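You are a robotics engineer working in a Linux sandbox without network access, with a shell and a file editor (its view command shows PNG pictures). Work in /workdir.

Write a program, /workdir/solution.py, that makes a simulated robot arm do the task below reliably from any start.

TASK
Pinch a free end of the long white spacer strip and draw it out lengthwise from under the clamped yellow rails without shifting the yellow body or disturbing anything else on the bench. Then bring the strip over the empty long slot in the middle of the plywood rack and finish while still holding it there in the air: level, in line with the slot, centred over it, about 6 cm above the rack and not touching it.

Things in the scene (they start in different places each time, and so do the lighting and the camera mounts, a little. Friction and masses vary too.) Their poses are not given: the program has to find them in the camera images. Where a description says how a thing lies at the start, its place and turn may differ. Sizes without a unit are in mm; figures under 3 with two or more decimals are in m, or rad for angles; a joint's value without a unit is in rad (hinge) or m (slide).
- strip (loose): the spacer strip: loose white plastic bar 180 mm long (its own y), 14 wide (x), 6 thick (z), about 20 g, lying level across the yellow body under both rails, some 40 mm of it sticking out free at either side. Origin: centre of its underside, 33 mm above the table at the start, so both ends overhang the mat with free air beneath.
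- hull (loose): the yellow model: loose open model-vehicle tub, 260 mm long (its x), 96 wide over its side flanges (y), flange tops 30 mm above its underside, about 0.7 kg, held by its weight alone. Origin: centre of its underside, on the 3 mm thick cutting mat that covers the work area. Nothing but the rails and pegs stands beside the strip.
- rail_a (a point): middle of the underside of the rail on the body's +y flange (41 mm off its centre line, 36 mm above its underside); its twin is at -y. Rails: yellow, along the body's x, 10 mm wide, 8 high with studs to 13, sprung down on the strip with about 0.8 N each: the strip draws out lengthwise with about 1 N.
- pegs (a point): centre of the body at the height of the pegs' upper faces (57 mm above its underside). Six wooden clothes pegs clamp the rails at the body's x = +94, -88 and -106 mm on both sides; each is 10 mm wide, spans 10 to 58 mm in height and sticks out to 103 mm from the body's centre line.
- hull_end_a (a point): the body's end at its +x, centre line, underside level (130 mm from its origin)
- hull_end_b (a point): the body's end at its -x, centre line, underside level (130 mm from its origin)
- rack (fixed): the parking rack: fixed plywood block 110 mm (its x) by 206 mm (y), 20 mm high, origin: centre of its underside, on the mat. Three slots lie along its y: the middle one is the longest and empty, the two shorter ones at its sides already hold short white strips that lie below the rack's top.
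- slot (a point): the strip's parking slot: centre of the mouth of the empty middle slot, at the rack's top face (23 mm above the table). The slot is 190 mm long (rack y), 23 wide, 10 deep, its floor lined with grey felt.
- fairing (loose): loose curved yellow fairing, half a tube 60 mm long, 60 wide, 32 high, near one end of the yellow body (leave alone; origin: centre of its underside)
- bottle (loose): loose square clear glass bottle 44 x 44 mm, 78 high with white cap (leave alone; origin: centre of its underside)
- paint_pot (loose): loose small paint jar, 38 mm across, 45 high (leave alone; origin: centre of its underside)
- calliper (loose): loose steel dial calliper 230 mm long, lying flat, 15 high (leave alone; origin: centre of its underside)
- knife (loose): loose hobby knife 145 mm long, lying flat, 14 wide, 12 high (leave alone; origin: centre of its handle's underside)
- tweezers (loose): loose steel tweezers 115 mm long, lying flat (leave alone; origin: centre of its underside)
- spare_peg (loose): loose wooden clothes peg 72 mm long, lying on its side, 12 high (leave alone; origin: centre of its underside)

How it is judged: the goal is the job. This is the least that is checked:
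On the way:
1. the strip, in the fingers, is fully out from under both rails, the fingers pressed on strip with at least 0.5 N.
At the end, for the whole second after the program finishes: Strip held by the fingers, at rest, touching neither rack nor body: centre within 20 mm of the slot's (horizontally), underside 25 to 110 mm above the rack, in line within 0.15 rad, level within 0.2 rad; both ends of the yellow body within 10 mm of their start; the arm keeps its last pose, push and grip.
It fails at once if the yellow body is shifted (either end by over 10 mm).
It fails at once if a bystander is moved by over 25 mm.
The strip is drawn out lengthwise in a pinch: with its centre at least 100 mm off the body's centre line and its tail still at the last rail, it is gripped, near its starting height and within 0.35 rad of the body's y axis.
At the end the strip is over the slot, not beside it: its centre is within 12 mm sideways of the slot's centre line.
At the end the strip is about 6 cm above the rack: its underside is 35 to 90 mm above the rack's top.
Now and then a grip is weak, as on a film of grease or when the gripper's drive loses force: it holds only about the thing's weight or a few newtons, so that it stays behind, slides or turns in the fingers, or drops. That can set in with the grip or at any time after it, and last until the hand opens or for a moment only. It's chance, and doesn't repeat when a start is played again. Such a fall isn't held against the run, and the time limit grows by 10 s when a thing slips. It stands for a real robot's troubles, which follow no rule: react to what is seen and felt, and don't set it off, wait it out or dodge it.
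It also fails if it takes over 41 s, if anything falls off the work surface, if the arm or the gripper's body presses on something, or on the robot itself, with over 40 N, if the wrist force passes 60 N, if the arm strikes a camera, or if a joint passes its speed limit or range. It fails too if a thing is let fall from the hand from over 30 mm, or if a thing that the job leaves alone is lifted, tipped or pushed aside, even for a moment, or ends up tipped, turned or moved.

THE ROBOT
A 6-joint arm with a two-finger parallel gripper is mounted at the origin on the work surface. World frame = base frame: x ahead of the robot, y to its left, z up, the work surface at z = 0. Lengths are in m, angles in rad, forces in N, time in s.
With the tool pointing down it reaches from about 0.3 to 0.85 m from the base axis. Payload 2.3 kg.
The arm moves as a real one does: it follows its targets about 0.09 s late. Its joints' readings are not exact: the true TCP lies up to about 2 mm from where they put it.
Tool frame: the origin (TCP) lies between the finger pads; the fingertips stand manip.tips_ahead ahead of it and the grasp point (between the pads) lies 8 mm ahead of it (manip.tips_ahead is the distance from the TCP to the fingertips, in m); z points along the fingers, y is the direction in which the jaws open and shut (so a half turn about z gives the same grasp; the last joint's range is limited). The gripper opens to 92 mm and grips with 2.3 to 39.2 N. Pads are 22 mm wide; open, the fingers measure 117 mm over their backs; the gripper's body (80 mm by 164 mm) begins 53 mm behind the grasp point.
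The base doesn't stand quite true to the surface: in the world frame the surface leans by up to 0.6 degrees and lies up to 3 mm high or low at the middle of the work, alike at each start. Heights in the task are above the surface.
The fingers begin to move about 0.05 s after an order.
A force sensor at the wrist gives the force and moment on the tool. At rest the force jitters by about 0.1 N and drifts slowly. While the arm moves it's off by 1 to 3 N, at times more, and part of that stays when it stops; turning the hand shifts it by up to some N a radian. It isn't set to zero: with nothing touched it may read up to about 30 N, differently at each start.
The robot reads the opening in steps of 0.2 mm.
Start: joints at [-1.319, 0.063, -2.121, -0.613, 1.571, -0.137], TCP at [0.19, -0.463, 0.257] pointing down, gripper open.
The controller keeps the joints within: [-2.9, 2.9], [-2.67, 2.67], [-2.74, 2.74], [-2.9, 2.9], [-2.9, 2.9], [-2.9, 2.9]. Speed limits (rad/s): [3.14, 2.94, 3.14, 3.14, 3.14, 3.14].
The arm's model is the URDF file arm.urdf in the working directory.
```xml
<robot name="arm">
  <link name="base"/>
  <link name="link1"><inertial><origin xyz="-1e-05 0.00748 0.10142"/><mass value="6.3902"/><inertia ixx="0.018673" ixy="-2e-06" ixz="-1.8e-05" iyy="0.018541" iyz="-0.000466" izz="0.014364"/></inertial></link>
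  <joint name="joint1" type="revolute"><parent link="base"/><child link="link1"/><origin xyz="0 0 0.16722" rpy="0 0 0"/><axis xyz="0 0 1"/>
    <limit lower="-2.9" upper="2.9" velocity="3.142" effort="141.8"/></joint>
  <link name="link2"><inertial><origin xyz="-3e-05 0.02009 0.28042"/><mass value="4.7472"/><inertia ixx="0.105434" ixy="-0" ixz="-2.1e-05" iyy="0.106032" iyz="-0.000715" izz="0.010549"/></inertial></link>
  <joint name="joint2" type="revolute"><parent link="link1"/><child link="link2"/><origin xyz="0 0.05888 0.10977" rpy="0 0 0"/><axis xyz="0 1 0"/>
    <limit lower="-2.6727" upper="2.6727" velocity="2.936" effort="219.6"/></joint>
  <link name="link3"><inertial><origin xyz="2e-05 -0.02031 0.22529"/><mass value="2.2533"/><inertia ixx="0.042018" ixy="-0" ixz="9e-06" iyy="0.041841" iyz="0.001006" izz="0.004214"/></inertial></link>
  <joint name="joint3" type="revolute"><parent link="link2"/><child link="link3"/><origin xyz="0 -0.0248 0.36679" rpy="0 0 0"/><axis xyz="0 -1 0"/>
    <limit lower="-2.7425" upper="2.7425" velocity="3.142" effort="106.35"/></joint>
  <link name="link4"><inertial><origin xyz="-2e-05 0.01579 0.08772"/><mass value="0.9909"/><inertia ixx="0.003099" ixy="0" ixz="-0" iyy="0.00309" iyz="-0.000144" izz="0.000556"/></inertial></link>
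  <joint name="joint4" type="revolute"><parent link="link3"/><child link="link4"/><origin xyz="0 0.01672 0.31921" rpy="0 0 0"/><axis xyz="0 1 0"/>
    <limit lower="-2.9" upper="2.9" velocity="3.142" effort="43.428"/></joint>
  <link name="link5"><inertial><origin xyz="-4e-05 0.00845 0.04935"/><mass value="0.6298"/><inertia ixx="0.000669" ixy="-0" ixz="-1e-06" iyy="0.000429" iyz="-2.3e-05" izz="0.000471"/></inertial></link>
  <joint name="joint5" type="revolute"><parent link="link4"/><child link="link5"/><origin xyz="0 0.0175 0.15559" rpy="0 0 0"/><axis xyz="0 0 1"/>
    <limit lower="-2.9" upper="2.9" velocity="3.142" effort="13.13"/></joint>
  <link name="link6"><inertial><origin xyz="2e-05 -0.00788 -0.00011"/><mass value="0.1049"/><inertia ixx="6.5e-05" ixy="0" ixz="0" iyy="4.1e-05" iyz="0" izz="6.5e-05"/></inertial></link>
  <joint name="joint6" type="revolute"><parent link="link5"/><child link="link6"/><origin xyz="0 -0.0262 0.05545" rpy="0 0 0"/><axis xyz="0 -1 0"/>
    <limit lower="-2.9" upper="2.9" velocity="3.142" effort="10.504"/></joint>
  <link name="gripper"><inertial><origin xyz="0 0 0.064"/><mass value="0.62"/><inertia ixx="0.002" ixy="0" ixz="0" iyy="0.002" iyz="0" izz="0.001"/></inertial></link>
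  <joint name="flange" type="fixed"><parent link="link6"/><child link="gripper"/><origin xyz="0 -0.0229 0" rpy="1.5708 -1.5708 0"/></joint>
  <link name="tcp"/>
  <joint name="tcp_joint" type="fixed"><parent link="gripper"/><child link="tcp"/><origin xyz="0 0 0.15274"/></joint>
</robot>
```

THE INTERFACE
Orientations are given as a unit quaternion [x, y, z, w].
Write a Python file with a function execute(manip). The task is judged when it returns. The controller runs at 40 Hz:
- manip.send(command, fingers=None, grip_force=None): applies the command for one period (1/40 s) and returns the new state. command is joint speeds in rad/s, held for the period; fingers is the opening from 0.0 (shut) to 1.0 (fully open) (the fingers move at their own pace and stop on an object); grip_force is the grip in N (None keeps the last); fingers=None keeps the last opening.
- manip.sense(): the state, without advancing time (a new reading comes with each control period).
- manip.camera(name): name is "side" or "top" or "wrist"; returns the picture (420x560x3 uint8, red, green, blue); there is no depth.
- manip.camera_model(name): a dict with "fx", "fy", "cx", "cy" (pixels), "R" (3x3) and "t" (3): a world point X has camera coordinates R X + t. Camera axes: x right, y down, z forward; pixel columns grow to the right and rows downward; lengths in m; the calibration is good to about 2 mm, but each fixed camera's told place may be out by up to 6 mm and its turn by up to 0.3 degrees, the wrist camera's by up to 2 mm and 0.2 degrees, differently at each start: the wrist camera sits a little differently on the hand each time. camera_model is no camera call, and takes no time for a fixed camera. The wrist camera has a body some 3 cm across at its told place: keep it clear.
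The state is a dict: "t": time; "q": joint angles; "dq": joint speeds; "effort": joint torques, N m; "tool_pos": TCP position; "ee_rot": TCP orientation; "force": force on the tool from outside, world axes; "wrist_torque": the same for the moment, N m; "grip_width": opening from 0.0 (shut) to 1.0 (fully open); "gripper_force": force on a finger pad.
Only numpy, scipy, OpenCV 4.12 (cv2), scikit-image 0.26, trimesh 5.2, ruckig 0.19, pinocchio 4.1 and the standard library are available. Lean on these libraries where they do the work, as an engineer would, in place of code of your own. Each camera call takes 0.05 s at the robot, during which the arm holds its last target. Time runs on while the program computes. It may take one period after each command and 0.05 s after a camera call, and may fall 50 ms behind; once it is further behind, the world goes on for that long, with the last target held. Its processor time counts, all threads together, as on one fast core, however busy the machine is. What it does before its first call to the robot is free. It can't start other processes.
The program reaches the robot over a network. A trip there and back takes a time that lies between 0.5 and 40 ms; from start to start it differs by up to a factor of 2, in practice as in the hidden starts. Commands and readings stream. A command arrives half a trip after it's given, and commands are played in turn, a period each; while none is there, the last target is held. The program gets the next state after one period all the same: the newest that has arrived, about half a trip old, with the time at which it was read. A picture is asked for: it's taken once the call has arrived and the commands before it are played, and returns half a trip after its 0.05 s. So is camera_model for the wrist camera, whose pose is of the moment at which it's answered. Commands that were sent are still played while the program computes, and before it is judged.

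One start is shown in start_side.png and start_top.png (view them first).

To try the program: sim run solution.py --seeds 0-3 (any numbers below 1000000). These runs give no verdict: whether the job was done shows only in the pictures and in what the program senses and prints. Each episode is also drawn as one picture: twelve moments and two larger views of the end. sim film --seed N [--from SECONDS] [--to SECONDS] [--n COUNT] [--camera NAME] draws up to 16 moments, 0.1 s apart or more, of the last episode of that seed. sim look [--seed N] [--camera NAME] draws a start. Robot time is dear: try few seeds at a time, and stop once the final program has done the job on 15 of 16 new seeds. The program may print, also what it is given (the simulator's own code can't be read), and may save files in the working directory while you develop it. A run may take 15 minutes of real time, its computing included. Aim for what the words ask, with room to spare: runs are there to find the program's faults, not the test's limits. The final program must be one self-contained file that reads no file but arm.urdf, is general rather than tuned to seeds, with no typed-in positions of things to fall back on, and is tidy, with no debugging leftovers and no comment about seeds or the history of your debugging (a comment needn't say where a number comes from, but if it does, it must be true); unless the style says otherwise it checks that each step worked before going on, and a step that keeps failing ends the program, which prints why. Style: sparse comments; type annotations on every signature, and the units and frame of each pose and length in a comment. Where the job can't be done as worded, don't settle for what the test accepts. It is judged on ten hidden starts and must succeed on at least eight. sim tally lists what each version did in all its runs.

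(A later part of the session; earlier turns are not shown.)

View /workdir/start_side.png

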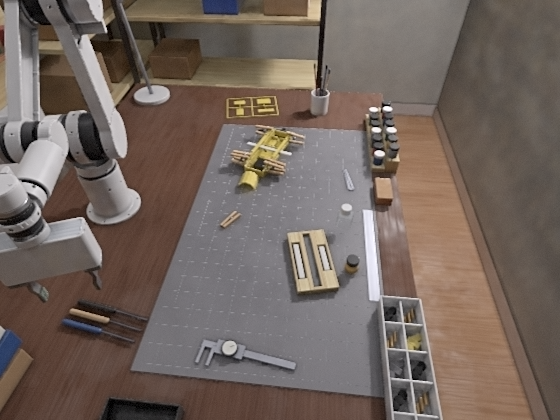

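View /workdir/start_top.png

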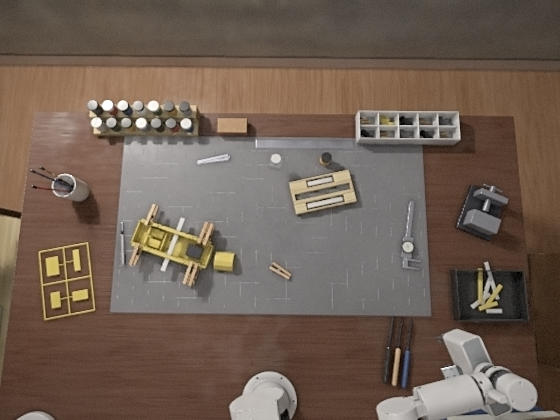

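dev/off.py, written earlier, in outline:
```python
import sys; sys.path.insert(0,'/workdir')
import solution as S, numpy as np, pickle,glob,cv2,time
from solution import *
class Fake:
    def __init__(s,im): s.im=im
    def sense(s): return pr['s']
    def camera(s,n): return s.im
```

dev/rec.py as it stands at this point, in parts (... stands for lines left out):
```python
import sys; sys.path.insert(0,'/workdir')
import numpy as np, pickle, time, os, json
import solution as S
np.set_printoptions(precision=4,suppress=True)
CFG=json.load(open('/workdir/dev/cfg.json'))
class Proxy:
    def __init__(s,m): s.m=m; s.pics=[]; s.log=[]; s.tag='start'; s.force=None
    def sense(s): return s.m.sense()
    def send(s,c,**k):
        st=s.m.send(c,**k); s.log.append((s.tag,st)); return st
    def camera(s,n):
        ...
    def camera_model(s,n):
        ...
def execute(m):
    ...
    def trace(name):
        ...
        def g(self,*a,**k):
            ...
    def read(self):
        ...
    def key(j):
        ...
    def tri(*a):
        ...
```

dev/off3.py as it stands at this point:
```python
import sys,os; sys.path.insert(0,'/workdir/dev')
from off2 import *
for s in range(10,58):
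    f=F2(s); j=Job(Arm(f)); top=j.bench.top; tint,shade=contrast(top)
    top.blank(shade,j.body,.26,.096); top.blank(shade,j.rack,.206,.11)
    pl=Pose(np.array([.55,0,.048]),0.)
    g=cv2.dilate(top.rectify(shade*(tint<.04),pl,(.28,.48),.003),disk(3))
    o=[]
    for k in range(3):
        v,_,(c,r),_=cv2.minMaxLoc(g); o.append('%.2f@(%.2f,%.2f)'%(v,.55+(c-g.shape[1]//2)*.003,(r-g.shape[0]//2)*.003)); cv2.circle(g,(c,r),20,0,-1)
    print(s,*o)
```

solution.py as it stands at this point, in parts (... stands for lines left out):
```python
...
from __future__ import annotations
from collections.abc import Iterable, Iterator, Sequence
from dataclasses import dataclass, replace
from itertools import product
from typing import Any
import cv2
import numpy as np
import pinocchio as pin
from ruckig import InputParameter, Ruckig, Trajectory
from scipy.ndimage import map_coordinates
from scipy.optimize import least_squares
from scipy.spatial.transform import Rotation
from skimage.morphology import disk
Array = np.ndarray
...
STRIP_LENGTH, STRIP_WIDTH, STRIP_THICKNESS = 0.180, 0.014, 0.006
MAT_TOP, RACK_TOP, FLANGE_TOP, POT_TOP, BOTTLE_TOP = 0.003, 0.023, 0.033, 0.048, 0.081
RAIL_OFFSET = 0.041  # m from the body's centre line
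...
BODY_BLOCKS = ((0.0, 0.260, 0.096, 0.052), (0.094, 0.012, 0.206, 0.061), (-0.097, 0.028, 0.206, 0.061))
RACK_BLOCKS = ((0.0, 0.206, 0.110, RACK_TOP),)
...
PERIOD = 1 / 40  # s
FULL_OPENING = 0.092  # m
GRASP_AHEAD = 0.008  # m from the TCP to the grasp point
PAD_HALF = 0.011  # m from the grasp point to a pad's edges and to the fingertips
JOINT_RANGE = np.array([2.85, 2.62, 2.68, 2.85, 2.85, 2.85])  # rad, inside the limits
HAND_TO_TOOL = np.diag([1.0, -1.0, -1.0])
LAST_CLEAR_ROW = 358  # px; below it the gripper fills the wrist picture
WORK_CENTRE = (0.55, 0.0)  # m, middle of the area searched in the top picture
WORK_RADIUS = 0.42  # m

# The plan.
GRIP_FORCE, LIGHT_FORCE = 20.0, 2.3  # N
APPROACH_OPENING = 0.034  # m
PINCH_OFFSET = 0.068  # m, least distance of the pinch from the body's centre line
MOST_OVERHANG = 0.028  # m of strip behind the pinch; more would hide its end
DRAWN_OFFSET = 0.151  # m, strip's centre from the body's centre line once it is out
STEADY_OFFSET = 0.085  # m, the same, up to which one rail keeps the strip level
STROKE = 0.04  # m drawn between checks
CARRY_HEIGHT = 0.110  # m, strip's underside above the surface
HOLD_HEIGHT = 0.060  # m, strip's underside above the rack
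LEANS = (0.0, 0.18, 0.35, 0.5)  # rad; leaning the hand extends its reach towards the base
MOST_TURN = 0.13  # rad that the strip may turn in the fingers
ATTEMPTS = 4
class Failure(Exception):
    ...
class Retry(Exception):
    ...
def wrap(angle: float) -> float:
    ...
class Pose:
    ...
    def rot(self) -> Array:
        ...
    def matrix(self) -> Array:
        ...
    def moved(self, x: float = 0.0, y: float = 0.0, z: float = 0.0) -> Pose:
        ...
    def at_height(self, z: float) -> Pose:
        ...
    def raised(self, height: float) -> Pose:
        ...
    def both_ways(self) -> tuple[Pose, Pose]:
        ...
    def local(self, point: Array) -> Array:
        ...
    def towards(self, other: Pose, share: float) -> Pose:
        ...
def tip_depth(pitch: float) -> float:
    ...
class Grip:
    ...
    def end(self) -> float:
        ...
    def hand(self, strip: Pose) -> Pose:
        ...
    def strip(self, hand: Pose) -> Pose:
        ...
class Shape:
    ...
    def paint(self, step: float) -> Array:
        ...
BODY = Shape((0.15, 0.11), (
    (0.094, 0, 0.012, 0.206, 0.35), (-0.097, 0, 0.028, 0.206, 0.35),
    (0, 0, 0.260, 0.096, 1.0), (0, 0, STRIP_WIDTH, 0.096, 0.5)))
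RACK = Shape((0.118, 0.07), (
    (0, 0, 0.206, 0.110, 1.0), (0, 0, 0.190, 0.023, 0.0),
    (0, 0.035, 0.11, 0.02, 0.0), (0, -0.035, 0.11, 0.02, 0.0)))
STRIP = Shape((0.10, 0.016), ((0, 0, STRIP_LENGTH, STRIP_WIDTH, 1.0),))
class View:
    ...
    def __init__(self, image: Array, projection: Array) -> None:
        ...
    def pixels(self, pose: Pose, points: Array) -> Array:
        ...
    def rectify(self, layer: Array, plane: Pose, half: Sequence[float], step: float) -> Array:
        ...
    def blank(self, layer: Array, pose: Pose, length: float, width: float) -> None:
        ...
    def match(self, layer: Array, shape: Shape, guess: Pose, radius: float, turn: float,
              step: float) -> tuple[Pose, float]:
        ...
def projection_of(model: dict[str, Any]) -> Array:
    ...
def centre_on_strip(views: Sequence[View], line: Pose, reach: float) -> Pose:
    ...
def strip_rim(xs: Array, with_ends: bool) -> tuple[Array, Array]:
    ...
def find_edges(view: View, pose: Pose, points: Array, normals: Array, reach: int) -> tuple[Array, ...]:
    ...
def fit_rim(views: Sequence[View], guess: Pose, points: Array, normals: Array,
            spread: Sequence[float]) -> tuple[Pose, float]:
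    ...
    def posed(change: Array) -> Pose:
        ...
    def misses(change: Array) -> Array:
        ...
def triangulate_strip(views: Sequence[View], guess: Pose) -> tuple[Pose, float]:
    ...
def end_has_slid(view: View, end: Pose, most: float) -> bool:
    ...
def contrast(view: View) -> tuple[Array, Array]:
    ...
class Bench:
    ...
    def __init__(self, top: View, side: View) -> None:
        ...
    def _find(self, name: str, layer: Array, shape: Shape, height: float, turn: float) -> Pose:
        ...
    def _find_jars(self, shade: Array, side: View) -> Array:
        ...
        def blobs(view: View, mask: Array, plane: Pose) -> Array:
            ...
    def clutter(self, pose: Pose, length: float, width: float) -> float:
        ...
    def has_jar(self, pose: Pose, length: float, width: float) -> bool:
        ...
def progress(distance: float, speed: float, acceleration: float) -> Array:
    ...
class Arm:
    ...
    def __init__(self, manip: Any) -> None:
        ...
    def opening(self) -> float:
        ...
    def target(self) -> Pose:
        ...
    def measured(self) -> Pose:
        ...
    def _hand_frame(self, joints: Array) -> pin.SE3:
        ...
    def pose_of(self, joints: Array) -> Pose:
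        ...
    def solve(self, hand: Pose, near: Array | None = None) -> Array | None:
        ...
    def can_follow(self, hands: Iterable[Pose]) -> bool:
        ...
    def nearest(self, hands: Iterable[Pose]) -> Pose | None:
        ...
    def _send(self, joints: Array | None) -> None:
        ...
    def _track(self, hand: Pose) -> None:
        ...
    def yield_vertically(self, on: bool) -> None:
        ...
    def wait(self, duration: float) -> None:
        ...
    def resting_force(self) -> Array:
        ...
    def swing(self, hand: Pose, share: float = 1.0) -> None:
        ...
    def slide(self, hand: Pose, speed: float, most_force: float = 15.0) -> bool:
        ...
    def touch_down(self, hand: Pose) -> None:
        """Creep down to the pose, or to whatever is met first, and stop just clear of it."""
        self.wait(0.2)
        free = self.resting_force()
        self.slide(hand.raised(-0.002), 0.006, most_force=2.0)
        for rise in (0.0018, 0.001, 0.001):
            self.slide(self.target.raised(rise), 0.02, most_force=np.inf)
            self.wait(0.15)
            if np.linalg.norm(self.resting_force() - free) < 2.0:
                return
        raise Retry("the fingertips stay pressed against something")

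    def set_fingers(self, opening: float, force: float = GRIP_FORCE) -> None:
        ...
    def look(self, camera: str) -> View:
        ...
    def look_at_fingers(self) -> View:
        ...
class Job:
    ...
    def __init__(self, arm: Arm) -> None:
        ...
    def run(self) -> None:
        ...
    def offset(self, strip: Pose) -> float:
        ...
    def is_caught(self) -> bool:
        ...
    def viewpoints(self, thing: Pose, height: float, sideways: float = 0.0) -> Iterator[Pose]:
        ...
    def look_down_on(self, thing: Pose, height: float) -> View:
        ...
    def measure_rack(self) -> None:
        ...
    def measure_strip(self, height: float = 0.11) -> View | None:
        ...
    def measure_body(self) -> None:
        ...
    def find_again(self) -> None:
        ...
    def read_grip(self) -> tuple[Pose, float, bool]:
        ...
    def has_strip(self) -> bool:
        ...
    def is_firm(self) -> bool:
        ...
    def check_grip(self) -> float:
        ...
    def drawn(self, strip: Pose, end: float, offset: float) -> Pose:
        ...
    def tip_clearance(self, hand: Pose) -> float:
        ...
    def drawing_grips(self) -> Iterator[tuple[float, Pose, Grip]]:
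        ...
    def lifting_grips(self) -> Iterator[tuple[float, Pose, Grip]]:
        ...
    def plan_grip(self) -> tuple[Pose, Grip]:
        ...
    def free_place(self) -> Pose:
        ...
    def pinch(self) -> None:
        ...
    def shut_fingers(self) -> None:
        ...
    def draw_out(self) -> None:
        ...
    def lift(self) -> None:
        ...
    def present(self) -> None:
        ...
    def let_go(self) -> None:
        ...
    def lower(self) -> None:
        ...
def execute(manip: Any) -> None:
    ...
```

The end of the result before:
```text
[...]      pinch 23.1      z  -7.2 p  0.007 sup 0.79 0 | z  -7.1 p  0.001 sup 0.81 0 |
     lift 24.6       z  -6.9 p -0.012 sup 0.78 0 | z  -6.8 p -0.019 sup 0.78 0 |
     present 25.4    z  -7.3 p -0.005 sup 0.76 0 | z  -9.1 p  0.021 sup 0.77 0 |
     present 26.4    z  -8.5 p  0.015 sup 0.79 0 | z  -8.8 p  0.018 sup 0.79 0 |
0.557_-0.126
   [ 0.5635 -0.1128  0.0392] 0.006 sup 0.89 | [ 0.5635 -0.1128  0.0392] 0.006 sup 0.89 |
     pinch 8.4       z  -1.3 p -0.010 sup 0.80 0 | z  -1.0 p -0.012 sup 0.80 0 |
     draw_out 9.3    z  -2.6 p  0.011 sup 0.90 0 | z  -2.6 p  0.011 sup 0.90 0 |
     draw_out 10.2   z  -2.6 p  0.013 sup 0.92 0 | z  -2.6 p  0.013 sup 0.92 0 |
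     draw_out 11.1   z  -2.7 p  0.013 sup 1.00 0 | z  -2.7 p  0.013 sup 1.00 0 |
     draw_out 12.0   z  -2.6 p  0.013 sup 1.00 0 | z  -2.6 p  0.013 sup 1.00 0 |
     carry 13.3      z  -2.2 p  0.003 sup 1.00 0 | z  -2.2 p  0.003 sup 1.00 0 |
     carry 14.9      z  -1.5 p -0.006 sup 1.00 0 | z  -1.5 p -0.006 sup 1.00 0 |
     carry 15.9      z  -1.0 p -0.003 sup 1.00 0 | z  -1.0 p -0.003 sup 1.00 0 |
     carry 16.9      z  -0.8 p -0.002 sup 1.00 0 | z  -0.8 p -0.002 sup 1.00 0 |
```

```bash
cd /workdir; python3 - <<'E'
import json
c=json.load(open('dev/cfg.json'))
c['keys']={'13':[.537,-.073],'15':[.556,.262],'54':[.514,-.275]}
c['faults']['15']={'4':"j.strip=j.grip.strip(arm.target); raise S.Retry('test')"}
c['faults']['54']={'3':"arm.set_fingers(0.0,2.3); arm.wait(0.2)"}
json.dump(c,open('dev/cfg.json','w'))
E
sim run dev/rec.py --seeds 13,15,54 | sed 's/np.float64//g' | cut -c1-170
```

```text
seed 13: ran (34.12 s, 0.47 s of it while the program computed)
  peaks (forces smoothed over 0.04 s; joint_speed as a share of its limit): {'wrist_N': 24.38, 'joint_speed': 0.63}
  printed:
      2.6 measure_rack strip [ 0.5281 -0.0566  0.039 ] 3.938 0.000 off 0.006 
        tri sup 0.89
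      5.5 measure_strip strip [ 0.5235 -0.0603  0.04  ] 0.801 0.004 off 0.000 
        grip#1 t=8.3 z -2.5 pitch -0.004 sup 0.80 slid 0 w 13.8 f 19.9 give 0.0
      8.3 pinch strip [ 0.5235 -0.0603  0.04  ] 0.801 0.004 off 0.003 Grip(along=-0.0714502109317807, above=0.001, lean=-0.0)
        INJECT j.old=(j.grip,j.held); g=S.replace(j.grip,lean=j.grip.lean+.35); st=j.grip.strip(arm.target); arm.set_fingers(0.025); arm.wait(0.2); arm.slide(g.hand(st),0
        grip#2 t=11.3 z -3.5 pitch -0.334 sup 0.91 slid 0 w 13.8 f 20.0 give 0.2
        grip#3 t=12.2 z -1.7 pitch -0.363 sup 0.89 slid 0 w 13.8 f 20.0 give 0.2
        grip#4 t=13.2 z -2.2 pitch -0.352 sup 1.00 slid 0 w 13.8 f 20.0 give 0.2
        grip#5 t=14.2 z -2.3 pitch -0.357 sup 1.00 slid 0 w 13.8 f 20.0 give 0.2
      14.2 draw_out strip [ 0.4161 -0.1713  0.0402] 0.801 0.000 off 0.151 
        grip#6 t=15.8 z -3.2 pitch -0.355 sup 1.00 slid 0 w 13.8 f 20.0 give 0.0
      15.8 lift strip [ 0.4161 -0.1713  0.117 ] 0.801 0.000 off 0.151 
        INJECT st=j.grip.strip(arm.target); j.grip,j.held=j.old; arm.slide(j.grip.hand(st),0.1)
        grip#7 t=17.8 z -3.9 pitch -0.365 sup 1.00 slid 0 w 13.8 f 20.0 give 0.0
      17.8 present strip [ 0.5232 -0.0109  0.1183] 1.018 -0.010 off 0.040 
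    17.8 s: the strip has turned in the fingers
      21.9 let_go strip [0.4032 0.1691 0.01  ] 1.018 0.000 off 0.098 
        tri sup 1.00
      23.9 measure_strip strip [0.4044 0.1666 0.0094] 0.989 0.007 off 0.097 
        grip#8 t=28.9 z -6.6 pitch -0.006 sup 1.00 slid 0 w 13.6 f 20.0 give 0.0
      28.9 pinch strip [0.4044 0.1666 0.0094] 0.989 0.007 off 0.097 Grip(along=0.0, above=0.004607598940650492, lean=-0.0)
        grip#9 t=30.7 z -6.6 pitch -0.013 sup 1.00 slid 0 w 13.6 f 20.0 give 0.0
      30.7 lift strip [0.4044 0.1666 0.117 ] 0.989 0.000 off 0.097 
        grip#10 t=31.6 z -7.5 pitch -0.010 sup 0.83 slid 0 w 13.6 f 20.0 give 0.0
        grip#11 t=32.7 z -8.7 pitch 0.019 sup 0.94 slid 0 w 13.6 f 20.0 give 0.0
      32.7 present strip [0.5547 0.2119 0.09  ] 1.234 0.000 off 0.229 
    Holding the strip over the slot.
      body [ 0.5375 -0.0727  0.033 ] surface 0.0010
    data/run_0.537_-0.073.pkl
seed 15: ran (24.67 s, 0.42 s of it while the program computed)
  peaks (forces smoothed over 0.04 s; joint_speed as a share of its limit): {'wrist_N': 3.14, 'joint_speed': 0.41}
  printed:
      2.0 measure_rack strip [0.5436 0.2688 0.039 ] 4.186 0.000 off 0.000 
        tri sup 0.88
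      4.6 measure_strip strip [0.5404 0.2662 0.0411] 1.047 -0.001 off 0.004 
        grip#1 t=7.3 z -2.9 pitch -0.012 sup 0.81 slid 0 w 13.8 f 20.0 give 0.0
      7.3 pinch strip [0.5404 0.2662 0.0411] 1.047 -0.001 off 0.002 Grip(along=-0.0655745825638385, above=0.001, lean=-0.0)
        grip#2 t=8.3 z -2.7 pitch -0.013 sup 0.88 slid 0 w 13.8 f 20.0 give 0.6
        grip#3 t=9.2 z -3.1 pitch -0.008 sup 0.91 slid 0 w 13.8 f 20.0 give 0.6
        INJECT j.strip=j.grip.strip(arm.target); raise S.Retry('test')
      10.1 draw_out strip [0.4847 0.1697 0.0417] 1.047 0.000 off 0.114 
    10.1 s: test
      12.4 let_go strip [0.4847 0.1697 0.0417] 1.047 0.000 off 0.114 
        tri sup 0.95
      14.3 measure_strip strip [0.4831 0.1704 0.0275] 1.048 0.186 off 0.114 
        grip#5 t=17.6 z -6.2 pitch 0.015 sup 1.00 slid 0 w 13.6 f 20.0 give 0.0
      17.6 pinch strip [0.4831 0.1704 0.0275] 1.048 0.186 off 0.114 Grip(along=-0.062, above=(0.0018798501431447068), lean=-0.0)
        grip#6 t=18.4 z -6.2 pitch -0.004 sup 1.00 slid 0 w 13.6 f 20.0 give 0.2
        grip#7 t=19.4 z -5.4 pitch 0.005 sup 0.99 slid 0 w 13.6 f 20.0 give 0.2
      19.4 draw_out strip [0.4646 0.1384 0.0413] 1.048 -0.000 off 0.151 
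        grip#8 t=20.9 z -6.6 pitch 0.009 sup 1.00 slid 0 w 13.6 f 20.0 give 0.0
      20.9 lift strip [0.4646 0.1384 0.1181] 1.048 0.000 off 0.151 
        grip#9 t=22.0 z -7.5 pitch 0.017 sup 0.99 slid 0 w 13.6 f 20.0 give 0.0
        grip#10 t=23.2 z -6.1 pitch 0.001 sup 1.00 slid 0 w 13.6 f 20.0 give 0.0
      23.2 present strip [ 0.6219 -0.1765  0.0911] 1.466 0.000 off 0.344 
    Holding the strip over the slot.
      body [0.5553 0.2621 0.033 ] surface 0.0021
    data/run_0.555_0.262.pkl
seed 54: ran (19.63 s, 0.47 s of it while the program computed)
  peaks (forces smoothed over 0.04 s; joint_speed as a share of its limit): {'wrist_N': 1.44, 'joint_speed': 0.59}
  printed:
      2.6 measure_rack strip [ 0.5203 -0.2885  0.039 ] 0.406 0.000 off 0.000 
        tri sup 0.90
      5.4 measure_strip strip [ 0.514  -0.2818  0.0378] 0.412 0.005 off 0.003 
        grip#1 t=8.3 z -3.5 pitch 0.002 sup 0.81 slid 0 w 13.8 f 20.0 give 0.0
      8.3 pinch strip [ 0.514  -0.2818  0.0378] 0.412 0.005 off 0.000 Grip(along=-0.06857088885058446, above=0.001, lean=-0.0)
        grip#2 t=9.3 z -3.6 pitch 0.009 sup 0.88 slid 0 w 13.8 f 20.0 give 0.0
        INJECT arm.set_fingers(0.0,2.3); arm.wait(0.2)
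        grip#3 t=10.5 z -3.3 pitch 0.004 sup 0.90 slid 0 w 14.0 f 2.3 give 0.0
    10.5 s: the fingers press with only 2.3 N
        grip#4 t=12.4 z -5.4 pitch 0.016 sup 1.00 slid 0 w 13.8 f 20.0 give 0.0
        grip#5 t=13.3 z -5.4 pitch 0.021 sup 1.00 slid 0 w 13.8 f 20.0 give 0.0
      13.3 draw_out strip [ 0.3751 -0.3425  0.0378] 0.412 0.000 off 0.151 
        grip#6 t=14.9 z -7.2 pitch 0.033 sup 1.00 slid 0 w 13.8 f 20.0 give 0.0
      14.9 lift strip [ 0.3751 -0.3425  0.1148] 0.412 0.000 off 0.151 
        grip#7 t=15.9 z -9.5 pitch 0.060 sup 1.00 slid 0 w 13.8 f 20.0 give 0.0
        grip#8 t=16.9 z -6.6 pitch 0.034 sup 0.99 slid 0 w 13.8 f 20.0 give 0.0
        grip#9 t=18.2 z -7.9 pitch 0.051 sup 1.00 slid 0 w 13.8 f 20.0 give 0.0
      18.2 present strip [0.6279 0.1779 0.0878] 1.321 0.000 off 0.309 
    Holding the strip over the slot.
      body [ 0.5129 -0.2737  0.033 ] surface -0.0012
    data/run_0.513_-0.274.pkl
seed 13 drawn, picture: /workdir/pics/film_19_13.png
seed 15 drawn, picture: /workdir/pics/film_19_15.png
seed 54 drawn, picture: /workdir/pics/film_19_54.png
3 run
```

```bash
cd /workdir; cat > dev/verify.py <<'E'
import sys; sys.path.insert(0,'/workdir/dev')
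from off import *
out=[]
for f in sorted(glob.glob('data/run*')):
    p,log=pickle.load(open(f,'rb'))
    if not p[-1][0].startswith('start') or len(p)<8: continue
    t0,t1=(View(x[1],projection_of(x[2])) for x in (p[0],p[-2])); s0=View(p[1][1],projection_of(p[1][2]))
    b=Bench(t0,s0); A,B=(v.rectify(v.yellow,b.body,(.15,.11),.001) for v in (t0,t1))
    _,W=cv2.findTransformECC(A,B,np.eye(2,3,dtype='f4'),cv2.MOTION_EUCLIDEAN)
    sh=[np.linalg.norm(W@[x,110,1]-[x,110]) for x in (20,280)]
    arm=Arm(Fake(None)); x=p[-3]; hand=arm.pose_of(x[3]['q']); v=View(x[1],arm._hand_projection@np.linalg.inv(hand.matrix))
    best=max((v.match(v.yellow,Shape((.07,.07),RACK.boxes),Pose(b.rack.at_height(z).pos,b.rack.yaw),.02,.06,.001) for z in np.arange(.012,.035,.002)),key=lambda r:r[1]); r=best[0]
    print(f,'body ends moved mm',np.round(sh,1),'| hand in rack frame mm',np.round(1e3*r.local(hand.pos),1),'yaw %.3f'%(wrap(2*(hand.yaw-r.yaw))/2),'score %.2f'%best[1])
    d=abs(cv2.GaussianBlur(t0.image,(0,0),1)-cv2.GaussianBlur(t1.image,(0,0),1)).max(2); out.append(np.clip(d*3,0,255).astype('u1')[100:340,90:470])
cv2.imwrite('m.png',np.hstack(out))
E
python3 dev/verify.py; sed -i 's/STEADY_OFFSET = 0.085/STEADY_OFFSET = 0.065/; s/hand.raised(-0.002), 0.006, most_force=2.0/hand.raised(-0.002), 0.005, most_force=2.0/' solution.py; cat solution.py; python3 -m pyflakes solution.py; awk 'length>120' solution.py
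```

View /workdir/m.png

```text
data/run_0.414_-0.295.pkl body ends moved mm [0.  0.3] | hand in rack frame mm [-70.3  -7.4  69.9] yaw 0.028 score 0.75
data/run_0.513_-0.274.pkl body ends moved mm [0.1 0.1] | hand in rack frame mm [-62.1  -3.1  64. ] yaw -0.001 score 0.87
data/run_0.537_-0.073.pkl body ends moved mm [0.1 0.1] | hand in rack frame mm [-9.6  0.4 70.8] yaw -0.012 score 0.79
data/run_0.555_0.262.pkl body ends moved mm [0.4 0.4] | hand in rack frame mm [-59.8  -2.7  66.9] yaw 0.001 score 0.89
data/run_0.557_-0.126.pkl body ends moved mm [0.4 0.6] | hand in rack frame mm [72.4  2.4 69.2] yaw -0.001 score 0.78
"""Draw the spacer strip out of the yellow body and hold it over the rack's empty slot.

Lengths are in m, angles in rad, forces in N, times in s. Poses and points are in
the world (base) frame unless a comment names another. The x axis of a strip or
rack pose runs along its length. The hand frame has its origin at the grasp
point, x towards the wrist camera, y along the jaws' travel and z up the fingers.
"""

from __future__ import annotations

from collections.abc import Iterable, Iterator, Sequence
from dataclasses import dataclass, replace
from itertools import product
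from typing import Any

import cv2
import numpy as np
import pinocchio as pin
from ruckig import InputParameter, Ruckig, Trajectory
from scipy.ndimage import map_coordinates
from scipy.optimize import least_squares
from scipy.spatial.transform import Rotation
from skimage.morphology import disk

Array = np.ndarray

# The things: sizes in m, heights in m above the work surface.
STRIP_LENGTH, STRIP_WIDTH, STRIP_THICKNESS = 0.180, 0.014, 0.006
MAT_TOP, RACK_TOP, FLANGE_TOP, POT_TOP, BOTTLE_TOP = 0.003, 0.023, 0.033, 0.048, 0.081
RAIL_OFFSET = 0.041  # m from the body's centre line
# Solid parts as (x, length, width, height above the surface), in m in the body's or rack's frame.
BODY_BLOCKS = ((0.0, 0.260, 0.096, 0.052), (0.094, 0.012, 0.206, 0.061), (-0.097, 0.028, 0.206, 0.061))
RACK_BLOCKS = ((0.0, 0.206, 0.110, RACK_TOP),)

# The robot.
PERIOD = 1 / 40  # s
FULL_OPENING = 0.092  # m
GRASP_AHEAD = 0.008  # m from the TCP to the grasp point
PAD_HALF = 0.011  # m from the grasp point to a pad's edges and to the fingertips
JOINT_RANGE = np.array([2.85, 2.62, 2.68, 2.85, 2.85, 2.85])  # rad, inside the limits
HAND_TO_TOOL = np.diag([1.0, -1.0, -1.0])
LAST_CLEAR_ROW = 358  # px; below it the gripper fills the wrist picture
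WORK_CENTRE = (0.55, 0.0)  # m, middle of the area searched in the top picture
WORK_RADIUS = 0.42  # m

# The plan.
GRIP_FORCE, LIGHT_FORCE = 20.0, 2.3  # N
APPROACH_OPENING = 0.034  # m
PINCH_OFFSET = 0.068  # m, least distance of the pinch from the body's centre line
MOST_OVERHANG = 0.028  # m of strip behind the pinch; more would hide its end
DRAWN_OFFSET = 0.151  # m, strip's centre from the body's centre line once it is out
STEADY_OFFSET = 0.065  # m, the same, up to which one rail keeps the strip level
STROKE = 0.04  # m drawn between checks
CARRY_HEIGHT = 0.110  # m, strip's underside above the surface
HOLD_HEIGHT = 0.060  # m, strip's underside above the rack
LEANS = (0.0, 0.18, 0.35, 0.5)  # rad; leaning the hand extends its reach towards the base
MOST_TURN = 0.13  # rad that the strip may turn in the fingers
ATTEMPTS = 4


class Failure(Exception):
    """The job cannot go on."""


class Retry(Exception):
    """The grip is bad, and the strip has to be taken again."""


# ---------------------------------------------------------------- geometry


def wrap(angle: float) -> float:
    return (angle + np.pi) % (2 * np.pi) - np.pi


@dataclass(frozen=True)
class Pose:
    """A frame whose y axis is level."""

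    pos: Array  # m
    yaw: float  # rad, heading of the x axis
    pitch: float = 0.0  # rad, rise of the x axis

    @property
    def rot(self) -> Array:
        return Rotation.from_euler("ZY", [self.yaw, -self.pitch]).as_matrix()

    @property
    def matrix(self) -> Array:
        return pin.SE3(self.rot, self.pos).homogeneous

    def moved(self, x: float = 0.0, y: float = 0.0, z: float = 0.0) -> Pose:
        """Shifted along its own axes, in m."""
        return replace(self, pos=self.pos + self.rot @ [x, y, z])

    def at_height(self, z: float) -> Pose:
        return replace(self, pos=np.array([*self.pos[:2], z]))

    def raised(self, height: float) -> Pose:
        return self.at_height(self.pos[2] + height)

    def both_ways(self) -> tuple[Pose, Pose]:
        return self, Pose(self.pos, self.yaw + np.pi, -self.pitch)

    def local(self, point: Array) -> Array:
        return (point - self.pos) @ self.rot

    def towards(self, other: Pose, share: float) -> Pose:
        return Pose(
            self.pos + share * (other.pos - self.pos),
            self.yaw + share * wrap(other.yaw - self.yaw),
            self.pitch + share * (other.pitch - self.pitch),
        )


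def tip_depth(pitch: float) -> float:
    """How far (m) the fingertips' lowest corner is below the grasp point."""
    return PAD_HALF * (np.cos(pitch) + abs(np.sin(pitch)))


@dataclass(frozen=True)
class Grip:
    """The hand relative to the strip's frame, which is at the centre of its upper face."""

    along: float  # m along the strip's x; 0 for a grip at the centre
    above: float  # m above the upper face
    lean: float  # rad, pitch of the hand less that of the strip

    @property
    def end(self) -> float:
        """Sign of the strip's x at the end which the wrist camera sees."""
        return -1.0 if self.along < 0 else 1.0

    def hand(self, strip: Pose) -> Pose:
        return replace(strip.moved(self.along, 0, self.above), pitch=strip.pitch + self.lean)

    def strip(self, hand: Pose) -> Pose:
        return replace(hand, pitch=hand.pitch - self.lean).moved(-self.along, 0, -self.above)


# ---------------------------------------------------------------- vision


@dataclass(frozen=True)
class Shape:
    """A flat template of boxes (x, y, length, width in m, value), painted in turn."""

    half: tuple[float, float]  # m, half size of the template
    boxes: tuple[tuple[float, float, float, float, float], ...]

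    def paint(self, step: float) -> Array:
        xs, ys = (step * np.arange(-round(h / step), round(h / step) + 1) for h in self.half)
        image = np.zeros((len(ys), len(xs)), np.float32)
        for x, y, length, width, value in self.boxes:
            rows = np.clip((width / 2 - abs(ys - y)) / step + 0.5, 0, 1)
            cols = np.clip((length / 2 - abs(xs - x)) / step + 0.5, 0, 1)
            image += np.outer(rows, cols) * (value - image)
        return image


BODY = Shape((0.15, 0.11), (
    (0.094, 0, 0.012, 0.206, 0.35), (-0.097, 0, 0.028, 0.206, 0.35),
    (0, 0, 0.260, 0.096, 1.0), (0, 0, STRIP_WIDTH, 0.096, 0.5)))
RACK = Shape((0.118, 0.07), (
    (0, 0, 0.206, 0.110, 1.0), (0, 0, 0.190, 0.023, 0.0),
    (0, 0.035, 0.11, 0.02, 0.0), (0, -0.035, 0.11, 0.02, 0.0)))
STRIP = Shape((0.10, 0.016), ((0, 0, STRIP_LENGTH, STRIP_WIDTH, 1.0),))


class View:
    """A picture, with the projection from some frame (m) to its pixels."""

    def __init__(self, image: Array, projection: Array) -> None:
        self.image = image.astype(np.float32)
        self.projection = projection
        _, green, blue = cv2.split(cv2.GaussianBlur(self.image, (0, 0), 0.7))
        self.white = blue  # blue sets white apart from yellow, wood and mat alike
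        self.yellow = (green - blue) / (green + blue + 20)

    def pixels(self, pose: Pose, points: Array) -> Array:
        """Pixels of points given in the pose's frame (m)."""
        matrix = self.projection @ pose.matrix
        rays = points @ matrix[:, :3].T + matrix[:, 3]
        return rays[:, :2] / rays[:, 2:]

    def rectify(self, layer: Array, plane: Pose, half: Sequence[float], step: float) -> Array:
        """The layer on the pose's xy plane, within +-half (m), at step m per pixel."""
        nx, ny = (round(h / step) for h in half)
        grid = np.array([[step, 0, -step * nx], [0, step, -step * ny], [0, 0, 0], [0, 0, 1]])
        return cv2.warpPerspective(
            layer, self.projection @ plane.matrix @ grid, (2 * nx + 1, 2 * ny + 1),
            flags=cv2.INTER_LINEAR | cv2.WARP_INVERSE_MAP, borderMode=cv2.BORDER_REPLICATE)

    def blank(self, layer: Array, pose: Pose, length: float, width: float) -> None:
        """Paint over a rectangle (m, centred on the pose) with the layer's median."""
        corners = np.array([[1, 1, 0], [1, -1, 0], [-1, -1, 0], [-1, 1, 0]]) * [length, width, 0] / 2
        cv2.fillConvexPoly(layer, self.pixels(pose, corners).round().astype(np.int32), float(np.median(layer)))

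    def match(self, layer: Array, shape: Shape, guess: Pose, radius: float, turn: float,
              step: float) -> tuple[Pose, float]:
        """Best level pose within radius (m) and turn (rad) of the guess, and its correlation."""
        template = shape.paint(step)
        best, best_score = guess, -1.0
        for yaw in guess.yaw + np.linspace(-turn, turn, 2 * int(turn * shape.half[0] / step / 2.5) + 3):
            plane = Pose(guess.pos, yaw)
            patch = self.rectify(layer, plane, np.add(shape.half, radius), step)
            scores = cv2.matchTemplate(patch, template, cv2.TM_CCOEFF_NORMED)
            _, score, _, peak = cv2.minMaxLoc(scores)
            if score > best_score:
                best, best_score = plane.moved(*step * (peak - np.array(scores.shape[::-1]) // 2)), score
        return best, best_score


def projection_of(model: dict[str, Any]) -> Array:
    lens = np.array([[model["fx"], 0, model["cx"]], [0, model["fy"], model["cy"]], [0, 0, 1]])
    return lens @ np.column_stack([model["R"], model["t"]])


def centre_on_strip(views: Sequence[View], line: Pose, reach: float) -> Pose:
    """Slide a pose that lies along the strip, by up to reach (m), to the strip's middle.

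    Glare or a rail can hide an end, so this takes the stretch that is both brightest
    and stands out most from its sides, and favours one that ends in a step to grey.
    """
    step, span = 0.001, round(STRIP_LENGTH / 0.001)  # m, cells
    totals = 0.0
    for view in views:
        patch = view.rectify(view.image, line, (STRIP_LENGTH / 2 + reach + 2 * step, 0.013), step)
        ys = step * abs(np.arange(len(patch)) - len(patch) // 2)
        (_, green, blue), beside = patch[ys < 0.004].mean(0).T, patch[ys > 0.0095].mean(0)[:, 2]
        likeness = green + np.maximum(blue - beside, 0)
        grey = blue > 0.8 * green
        rise = (green[4:] - green[:-4]) * grey[4:] * grey[:-4]
        totals += np.convolve(likeness[2:-2], np.ones(span + 1), "valid") + 6 * (rise[:-span] - rise[span:])
    return line.moved(step * (np.argmax(totals) - np.size(totals) // 2))


def strip_rim(xs: Array, with_ends: bool) -> tuple[Array, Array]:
    """Points on the rim of the strip's upper face (m, its frame) and their outward normals."""
    rim = [((x, side * STRIP_WIDTH / 2, 0), (0, side, 0)) for x in xs for side in (-1, 1)]
    if with_ends:
        rim += [((end * STRIP_LENGTH / 2, y, 0), (end, 0, 0))
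                for y in np.linspace(-0.004, 0.004, 5) for end in (-1, 1)]
    points, normals = np.array(rim, float).swapaxes(0, 1)
    return points, normals


def find_edges(view: View, pose: Pose, points: Array, normals: Array, reach: int) -> tuple[Array, ...]:
    """The first step in brightness, going outwards, within reach px of each rim point.

    Returns which points are in view, which have an edge, the edges (px) and their normals.
    """
    pixels = view.pixels(pose, points)
    tangents = view.pixels(pose, points + 0.001 * np.cross(normals, [0, 0, 1])) - pixels
    across = tangents[:, ::-1] * [1, -1]
    outwards = view.pixels(pose, points + 0.001 * normals) - pixels
    across *= (np.sign((across * outwards).sum(1)) / np.linalg.norm(across, axis=1))[:, None]

    offsets = np.arange(-reach - 1, reach + 1.25, 0.5)
    samples = pixels[:, None] + offsets[:, None] * across[:, None]
    profile = map_coordinates(view.white, [samples[..., 1], samples[..., 0]], order=1, mode="nearest")
    slope = abs(profile[:, :-2] - profile[:, 2:])
    before, here, after = slope[:, :-2], slope[:, 1:-1], slope[:, 2:]
    peaks = (here >= before) & (here > after) & (here > np.maximum(5, 0.35 * here.max(1, keepdims=True)))
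    first = np.arange(len(points)), peaks.argmax(1)
    curvature = np.minimum(before[first] - 2 * here[first] + after[first], -1e-6)
    offset = offsets[2:-2][first[1]] + 0.25 * (before[first] - after[first]) / curvature

    visible = ((pixels > 2) & (pixels < [view.white.shape[1] - 3, LAST_CLEAR_ROW])).all(1)
    return visible, visible & peaks.any(1), pixels + offset[:, None] * across, across


def fit_rim(views: Sequence[View], guess: Pose, points: Array, normals: Array,
            spread: Sequence[float]) -> tuple[Pose, float]:
    """Fit rim points (m, the guess's frame) to the edges in the views.

    spread is the guess's uncertainty in x, y, z (m), yaw and pitch (rad).
    Returns the pose and the share of the visible points that lie on an edge.
    """
    def posed(change: Array) -> Pose:
        x, y, z, yaw, pitch = change * spread
        return Pose(guess.moved(x, y, z).pos, guess.yaw + yaw, guess.pitch + pitch)

    def misses(change: Array) -> Array:
        pose = posed(change)
        return np.concatenate([((view.pixels(pose, points[found]) - edge[found]) * across[found]).sum(1)
                               for view, (_, found, edge, across) in zip(views, edges)])

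    change = np.zeros(5)
    for reach in (7, 3):
        edges = [find_edges(view, posed(change), points, normals, reach) for view in views]
        change = least_squares(lambda c: np.r_[misses(c), 0.5 * c], change, loss="soft_l1",
                               f_scale=0.5, max_nfev=15, xtol=1e-3).x
    in_view = sum(visible.sum() for visible, *_ in edges)
    return posed(change), float((abs(misses(change)) < 1.2).sum() / max(in_view, 1))


def triangulate_strip(views: Sequence[View], guess: Pose) -> tuple[Pose, float]:
    """The strip's pose from two views taken to either side of it, and the fit's support."""
    tips = np.array([[-STRIP_LENGTH / 2, 0, 0], [STRIP_LENGTH / 2, 0, 0]])
    seen = [view.pixels(view.match(view.white, STRIP, guess, 0.025, 0.1, 0.001)[0], tips).T for view in views]
    ends = cv2.triangulatePoints(views[0].projection, views[1].projection, *seen)
    back, front = (ends[:3] / ends[3]).T
    x, y, z = front - back
    line = Pose((front + back) / 2, np.arctan2(y, x), np.arctan2(z, np.hypot(x, y)))
    rough = centre_on_strip(views, line.moved(line.local(guess.pos)[0]), 0.035)
    points, normals = strip_rim(np.linspace(-0.085, 0.085, 35), with_ends=True)
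    return fit_rim(views, rough, points, normals, (0.01, 0.01, 0.02, 0.05, 0.2))


def end_has_slid(view: View, end: Pose, most: float) -> bool:
    """Whether the strip stops up to most (m) short of its expected end (view's frame, x outwards).

    Only sharp steps across most of the strip's width count, which leaves out shadows.
< truncated lines 320-609 >
...ing.both_ways())):
            if hand := self.arm.nearest(hands):
                self.arm.swing(hand)
                return self.arm.look("wrist")
        raise Failure("the wrist camera cannot be brought over the place")

    def measure_rack(self) -> None:
        for height in (0.15, 0.20):
            view = self.look_down_on(Pose(self.rack.pos, self.rack.yaw + np.pi / 2), height)
            rack, score = view.match(view.yellow, RACK, self.rack, 0.025, 0.07, 0.001)
            if score > 0.65:
                self.rack = rack
                return
        raise Failure("the rack is not seen by the wrist camera")

    def measure_strip(self, height: float = 0.11) -> View | None:
        """Refine the strip's pose from two wrist pictures; returns the last, or None if it is not there."""
        pairs = (pair for way in self.strip.both_ways() for pair in zip(
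            self.viewpoints(way, height, 0.04), self.viewpoints(way, height, -0.04)))
        pair = next((pair for pair in pairs if self.arm.can_follow(pair)), None)
        if pair is None:
            raise Failure("the strip lies out of reach")
        views = []
        for hand in sorted(pair, key=lambda hand: np.linalg.norm(hand.pos - self.arm.target.pos)):
            self.arm.swing(hand)
            views.append(self.arm.look("wrist"))
        strip, support = triangulate_strip(views, self.strip)
        if support < 0.55 or not -0.005 < strip.pos[2] - self.surface < 0.08:
            return None
        self.strip = strip
        return views[-1]

    def measure_body(self) -> None:
        view = self.measure_strip() or self.measure_strip(height=0.15)
        if view is None:
            raise Failure("the strip's edges cannot be made out")
        self.surface = self.strip.pos[2] - FLANGE_TOP - STRIP_THICKNESS
        body, score = view.match(view.yellow, BODY, self.body.at_height(self.strip.pos[2]), 0.02, 0.06, 0.0015)
        self.body = body.raised(-STRIP_THICKNESS)
        if score < 0.55 or abs(self.surface) > 0.012 or not self.is_caught():
            raise Failure("the strip is not seen lying under the body's rails")

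    def find_again(self) -> None:
        """Search for the strip around the place where it was last known to be."""
        last = Pose(self.strip.at_height(self.surface + RACK_TOP).pos, self.strip.yaw)
        for turn, height, radius in ((0.0, 0.24, 0.13), (np.pi / 2, 0.30, 0.2)):
            view = self.look_down_on(replace(last, yaw=last.yaw + turn), height)
            for side in (-1, 1):
                view.blank(view.white, self.rack.moved(0, side * 0.035, -0.003), 0.14, 0.024)
            rough, score = view.match(view.white, STRIP, last, radius, np.pi / 2, 0.0025)
            if score > 0.5:
                self.strip = centre_on_strip([view], rough, 0.06)
                if self.measure_strip():
                    return
        raise Failure("the strip is lost")

    def read_grip(self) -> tuple[Pose, float, bool]:
        """The pinched part of the strip (hand frame), the fit's support, and whether it slid."""
        view = self.arm.look_at_fingers()
        xs = np.arange(-STRIP_LENGTH / 2 + 0.004, STRIP_LENGTH / 2 - 0.004, 0.002) - self.grip.along
        points, normals = strip_rim(xs[abs(xs) > PAD_HALF + 0.003], with_ends=False)
        held, support = fit_rim([view], self.held, points, normals, (1e-4, 0.003, 0.002, 0.03, 0.3))
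        overhang = STRIP_LENGTH / 2 - abs(self.grip.along)
        end = self.held.moved(self.grip.end * overhang).both_ways()[self.grip.end < 0]
        return held, support, end_has_slid(view, end, min(overhang + 0.008, 0.036))

    def has_strip(self) -> bool:
        return 0.003 < self.arm.opening < STRIP_WIDTH + 0.004

    def is_firm(self) -> bool:
        return self.arm.state["gripper_force"] > 0.5 * GRIP_FORCE

    def check_grip(self) -> float:
        """Raise Retry unless the strip sits much as it was pinched; returns its change of pitch (rad)."""
        held, support, slid = self.read_grip()
        if not self.has_strip():
            self.strip = self.strip.towards(self.grip.strip(self.arm.target), 0.5)
            raise Retry("the strip is no longer in the fingers")
        self.strip = self.grip.strip(self.arm.target)
        # A true turn about the pads changes both the slope and the height of the part in view.
        lever = -0.035 if self.grip.along > 0 else 0.09  # m
        sag = (held.moved(lever).pos[2] - self.held.moved(lever).pos[2]) / lever
        turn = float(np.median([0.0, sag, held.pitch - self.held.pitch]))
        if not self.is_caught() and (support < 0.25 or abs(turn) > MOST_TURN):
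            raise Retry("the strip has turned in the fingers")
        if slid:
            raise Retry("the strip has slid in the fingers")
        if self.arm.state["gripper_force"] < 1.0:
            raise Retry("the fingers hardly press on the strip")
        return turn

    # Planning

    def drawn(self, strip: Pose, end: float, offset: float) -> Pose:
        """The strip, level under the rails, drawn by that end to offset (m) from the centre line."""
        level = Pose(strip.at_height(self.body.pos[2] + STRIP_THICKNESS).pos, strip.yaw)
        slope = np.sin(strip.yaw - self.body.yaw)
        return level.moved(end * offset / abs(slope) - self.body.local(strip.pos)[1] / slope)

    def tip_clearance(self, hand: Pose) -> float:
        """Height (m) of the half-open fingertips over the body or rack; inf if they are over neither."""
        tips = np.array([hand.moved(x, y).pos for x in (-0.013, 0.013) for y in np.linspace(-0.03, 0.03, 7)])
        tops = [top for thing, blocks in ((self.body, BODY_BLOCKS), (self.rack, RACK_BLOCKS))
                for x, length, width, top in blocks
                if (abs(thing.moved(x).local(tips)[:, :2]) < [length / 2, width / 2]).all(1).any()]
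        return hand.pos[2] - tip_depth(hand.pitch) - self.surface - max(tops, default=-np.inf)

    def drawing_grips(self) -> Iterator[tuple[float, Pose, Grip]]:
        """Cost, strip pose and grip of each way to draw the strip out."""
        for strip in self.strip.both_ways():
            for end in (-1.0, 1.0):
                out, lane = self.drawn(strip, end, DRAWN_OFFSET), self.drawn(strip, end, 0.16)
                if self.bench.has_jar(lane, 0.20, 0.09):
                    continue
                to_go = float(np.linalg.norm(out.pos[:2] - strip.pos[:2]))
                # With the +x end in the fingers the camera sees little of the strip.
                cost = (4 * self.bench.clutter(lane, 0.20, 0.08) + 0.7 * self.bench.has_jar(lane, 0.26, 0.19)
                        + np.linalg.norm(out.pos - self.rack.pos) + 5 * to_go + 0.8 * (end > 0))
                path = (strip, strip.raised(0.06), strip.towards(out, 0.5), out, out.raised(0.04), out.raised(0.08))
                for lean in LEANS:
                    least = to_go - DRAWN_OFFSET + PINCH_OFFSET + 0.012 * lean
                    along = end * max(least, STRIP_LENGTH / 2 - MOST_OVERHANG)
                    lowest = self.surface + MAT_TOP + tip_depth(strip.pitch + end * lean)
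                    grip = Grip(along, max(0.001, lowest - strip.moved(along).pos[2]), end * lean)
                    if least < STRIP_LENGTH / 2 - 0.005 and self.arm.can_follow(map(grip.hand, path)):
                        yield cost + 4 * lean**2, strip, grip

    def lifting_grips(self) -> Iterator[tuple[float, Pose, Grip]]:
        """Cost, strip pose and grip of each way to pick up the loose strip, best at its centre."""
        leans = {sign * lean for lean in LEANS for sign in (-1, 1)}
        for strip, along, lean in product(self.strip.both_ways(), (0.0, MOST_OVERHANG - STRIP_LENGTH / 2), leans):
            grip = Grip(along, tip_depth(lean) - STRIP_THICKNESS, lean)
            hand = grip.hand(strip)
            if not self.bench.has_jar(hand, 0.10, 0.19) and self.arm.can_follow(map(hand.raised, (0.0, 0.05, 0.1))):
                yield 5 * abs(lean) + 10 * abs(along) + 2 * self.bench.clutter(hand, 0.04, 0.08), strip, grip

    def plan_grip(self) -> tuple[Pose, Grip]:
        options = [(cost, strip, grip)
                   for cost, strip, grip in (self.drawing_grips() if self.is_caught() else self.lifting_grips())
                   if self.tip_clearance(grip.hand(strip)) > -0.005]
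        if not options:
            raise Failure("the strip lies where the fingers cannot get at it")
        yaw = self.arm.target.yaw
        return min(options, key=lambda option: option[0] + 0.15 * abs(wrap(option[1].yaw - yaw)))[1:]

    def free_place(self) -> Pose:
        """The nearest pose on bare mat in which the held strip can be laid."""
        z = self.surface + MAT_TOP + STRIP_THICKNESS
        shifts = np.arange(-0.24, 0.25, 0.03)
        options = product(shifts, shifts, (0.0, -0.7, 0.7, -1.4, 1.4))
        for x, y, turn in sorted(options, key=lambda o: np.hypot(o[0], o[1]) + 0.1 * abs(o[2])):
            place = Pose(self.strip.at_height(z).pos + [x, y, 0], self.strip.yaw + turn)
            hand = self.grip.hand(place)
            if (self.bench.clutter(place, 0.24, 0.08) < 0.01 and not self.bench.has_jar(place, 0.26, 0.2)
                    and self.arm.can_follow((self.arm.target, hand, hand.raised(0.1)))):
                return place
        raise Failure("there is no free place to lay the strip down")

    # Acting

    def pinch(self) -> None:
        arm = self.arm
        self.strip, self.grip = self.plan_grip()
        hand = self.grip.hand(self.strip)
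        if abs(wrap(hand.yaw - arm.target.yaw)) > 0.5:
            arm.swing(hand.raised(0.1))
        arm.set_fingers(APPROACH_OPENING)
        arm.swing(hand.at_height(max(hand.pos[2] + 0.03, self.surface + 0.085)))
        arm.wait(0.1)
        near_support = self.grip.above > 0.002 or self.tip_clearance(hand) < 0.004
        if not arm.slide(hand.raised(0.006 * near_support), 0.08, most_force=8.0):
            raise Retry("the fingers met something on the way down")
        if near_support:
            arm.touch_down(hand.raised(-0.002))
            self.grip = replace(self.grip, above=float(self.strip.local(arm.target.pos)[2]))
        else:
            arm.wait(0.2)
        arm.yield_vertically(True)
        self.shut_fingers()
        self.held = self.grip.strip(Pose(np.zeros(3), 0.0)).moved(self.grip.along)
        seen, _, slid = self.read_grip()
        if slid:
            raise Retry("the strip is not seen where it belongs in the fingers")
        self.held = replace(seen, pitch=self.held.pitch)

    def shut_fingers(self) -> None:
        """Shut the fingers on the strip, which rests on something, anew until the grip is firm."""
        arm = self.arm
        for _ in range(ATTEMPTS):
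            if self.has_strip():
                print(f"{arm.state['t']:.1f} s: the fingers press with only {arm.state['gripper_force']:.1f} N")
                arm.set_fingers(APPROACH_OPENING)
                arm.wait(0.4)
            arm.set_fingers(0.0)
            arm.wait(0.5)
            if abs(arm.opening - STRIP_WIDTH) > 0.003:
                raise Retry(f"the fingers stopped at {1000 * arm.opening:.1f} mm, not on the strip's sides")
            if self.is_firm():
                return
        raise Failure("the gripper's drive stays weak")

    def draw_out(self) -> None:
        start = self.drawn(self.strip, self.grip.end, 0.0)
        begin = self.grip.end * start.local(self.strip.pos)[0]
        offsets = np.linspace(begin, DRAWN_OFFSET, max(1, round((DRAWN_OFFSET - begin) / STROKE)) + 1)
        # A strip that has tipped is first brought level where it is.
        for offset in offsets if abs(self.strip.pitch) > 0.04 else offsets[1:]:
            if not self.arm.slide(self.grip.hand(self.drawn(start, self.grip.end, offset)), 0.08, most_force=8.0):
                raise Retry("the strip sticks")
            self.check_grip()
            if offset < STEADY_OFFSET and not self.is_firm():
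                self.shut_fingers()

    def lift(self) -> None:
        self.arm.yield_vertically(False)
        lifted = Pose(self.strip.at_height(self.surface + CARRY_HEIGHT + STRIP_THICKNESS).pos, self.strip.yaw)
        eased = self.arm.slide(self.grip.hand(self.strip.raised(0.012)), 0.05, most_force=6.0)
        if not (eased and self.arm.slide(self.grip.hand(lifted), 0.2)):
            raise Retry("the strip does not come free")
        self.check_grip()

    def present(self) -> None:
        """Carry the strip to its place over the slot, checking the grip on the way."""
        arm = self.arm
        height = self.surface + RACK_TOP + HOLD_HEIGHT + STRIP_THICKNESS
        hand = arm.nearest(self.grip.hand(way.at_height(height)) for way in self.rack.both_ways())
        if hand is None:
            raise Failure("the slot is out of reach")
        over = hand.at_height(arm.target.pos[2])
        for legs_left in range(2 + int(np.linalg.norm(over.pos - arm.target.pos) / 0.45), 1, -1):
            arm.swing(over, 1 / legs_left)
            self.check_grip()
        arm.swing(hand)
        arm.wait(0.2)
        turn = self.check_grip()
        if abs(turn) > 0.05:
            hand = replace(self.grip, lean=self.grip.lean - turn).hand(self.strip)
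            arm.swing(hand)
            arm.wait(0.2)
            self.check_grip()
        if np.linalg.norm(arm.measured.pos - hand.pos) > 0.005:
            raise Failure("the arm did not reach its place over the slot")

    def let_go(self) -> None:
        """Open the hand, first bringing the strip to rest if it is still held, and back away."""
        arm = self.arm
        arm.yield_vertically(False)
        if self.has_strip():
            if self.is_caught():
                if self.offset(self.strip) > STEADY_OFFSET:
                    self.lower()
            elif self.strip.pos[2] > self.surface + RACK_TOP + 2 * STRIP_THICKNESS:
                self.strip = self.free_place()
                arm.swing(self.grip.hand(self.strip).at_height(max(arm.target.pos[2], self.surface + 0.08)))
                self.lower()
        arm.set_fingers(APPROACH_OPENING)
        arm.wait(0.4)
        arm.slide(arm.target.at_height(max(arm.target.pos[2], self.surface + CARRY_HEIGHT)), 0.2, most_force=np.inf)
        arm.set_fingers(FULL_OPENING)

    def lower(self) -> None:
        """Go down to just over what is below, so lightly shut that the strip can pivot."""
        hand = self.arm.target
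        self.arm.set_fingers(0.0, LIGHT_FORCE)
        over_mat = hand.pos[2] - tip_depth(hand.pitch) - self.surface - MAT_TOP
        self.arm.slide(hand.raised(min(0.0, 0.007 - min(over_mat, self.tip_clearance(hand)))), 0.08, most_force=6.0)
        self.arm.wait(0.15)


def execute(manip: Any) -> None:
    cv2.setNumThreads(1)
    try:
        Job(Arm(manip)).run()
    except Failure as failure:
        print(f"Stopped: {failure}")
    else:
        print("Holding the strip over the slot.")
```

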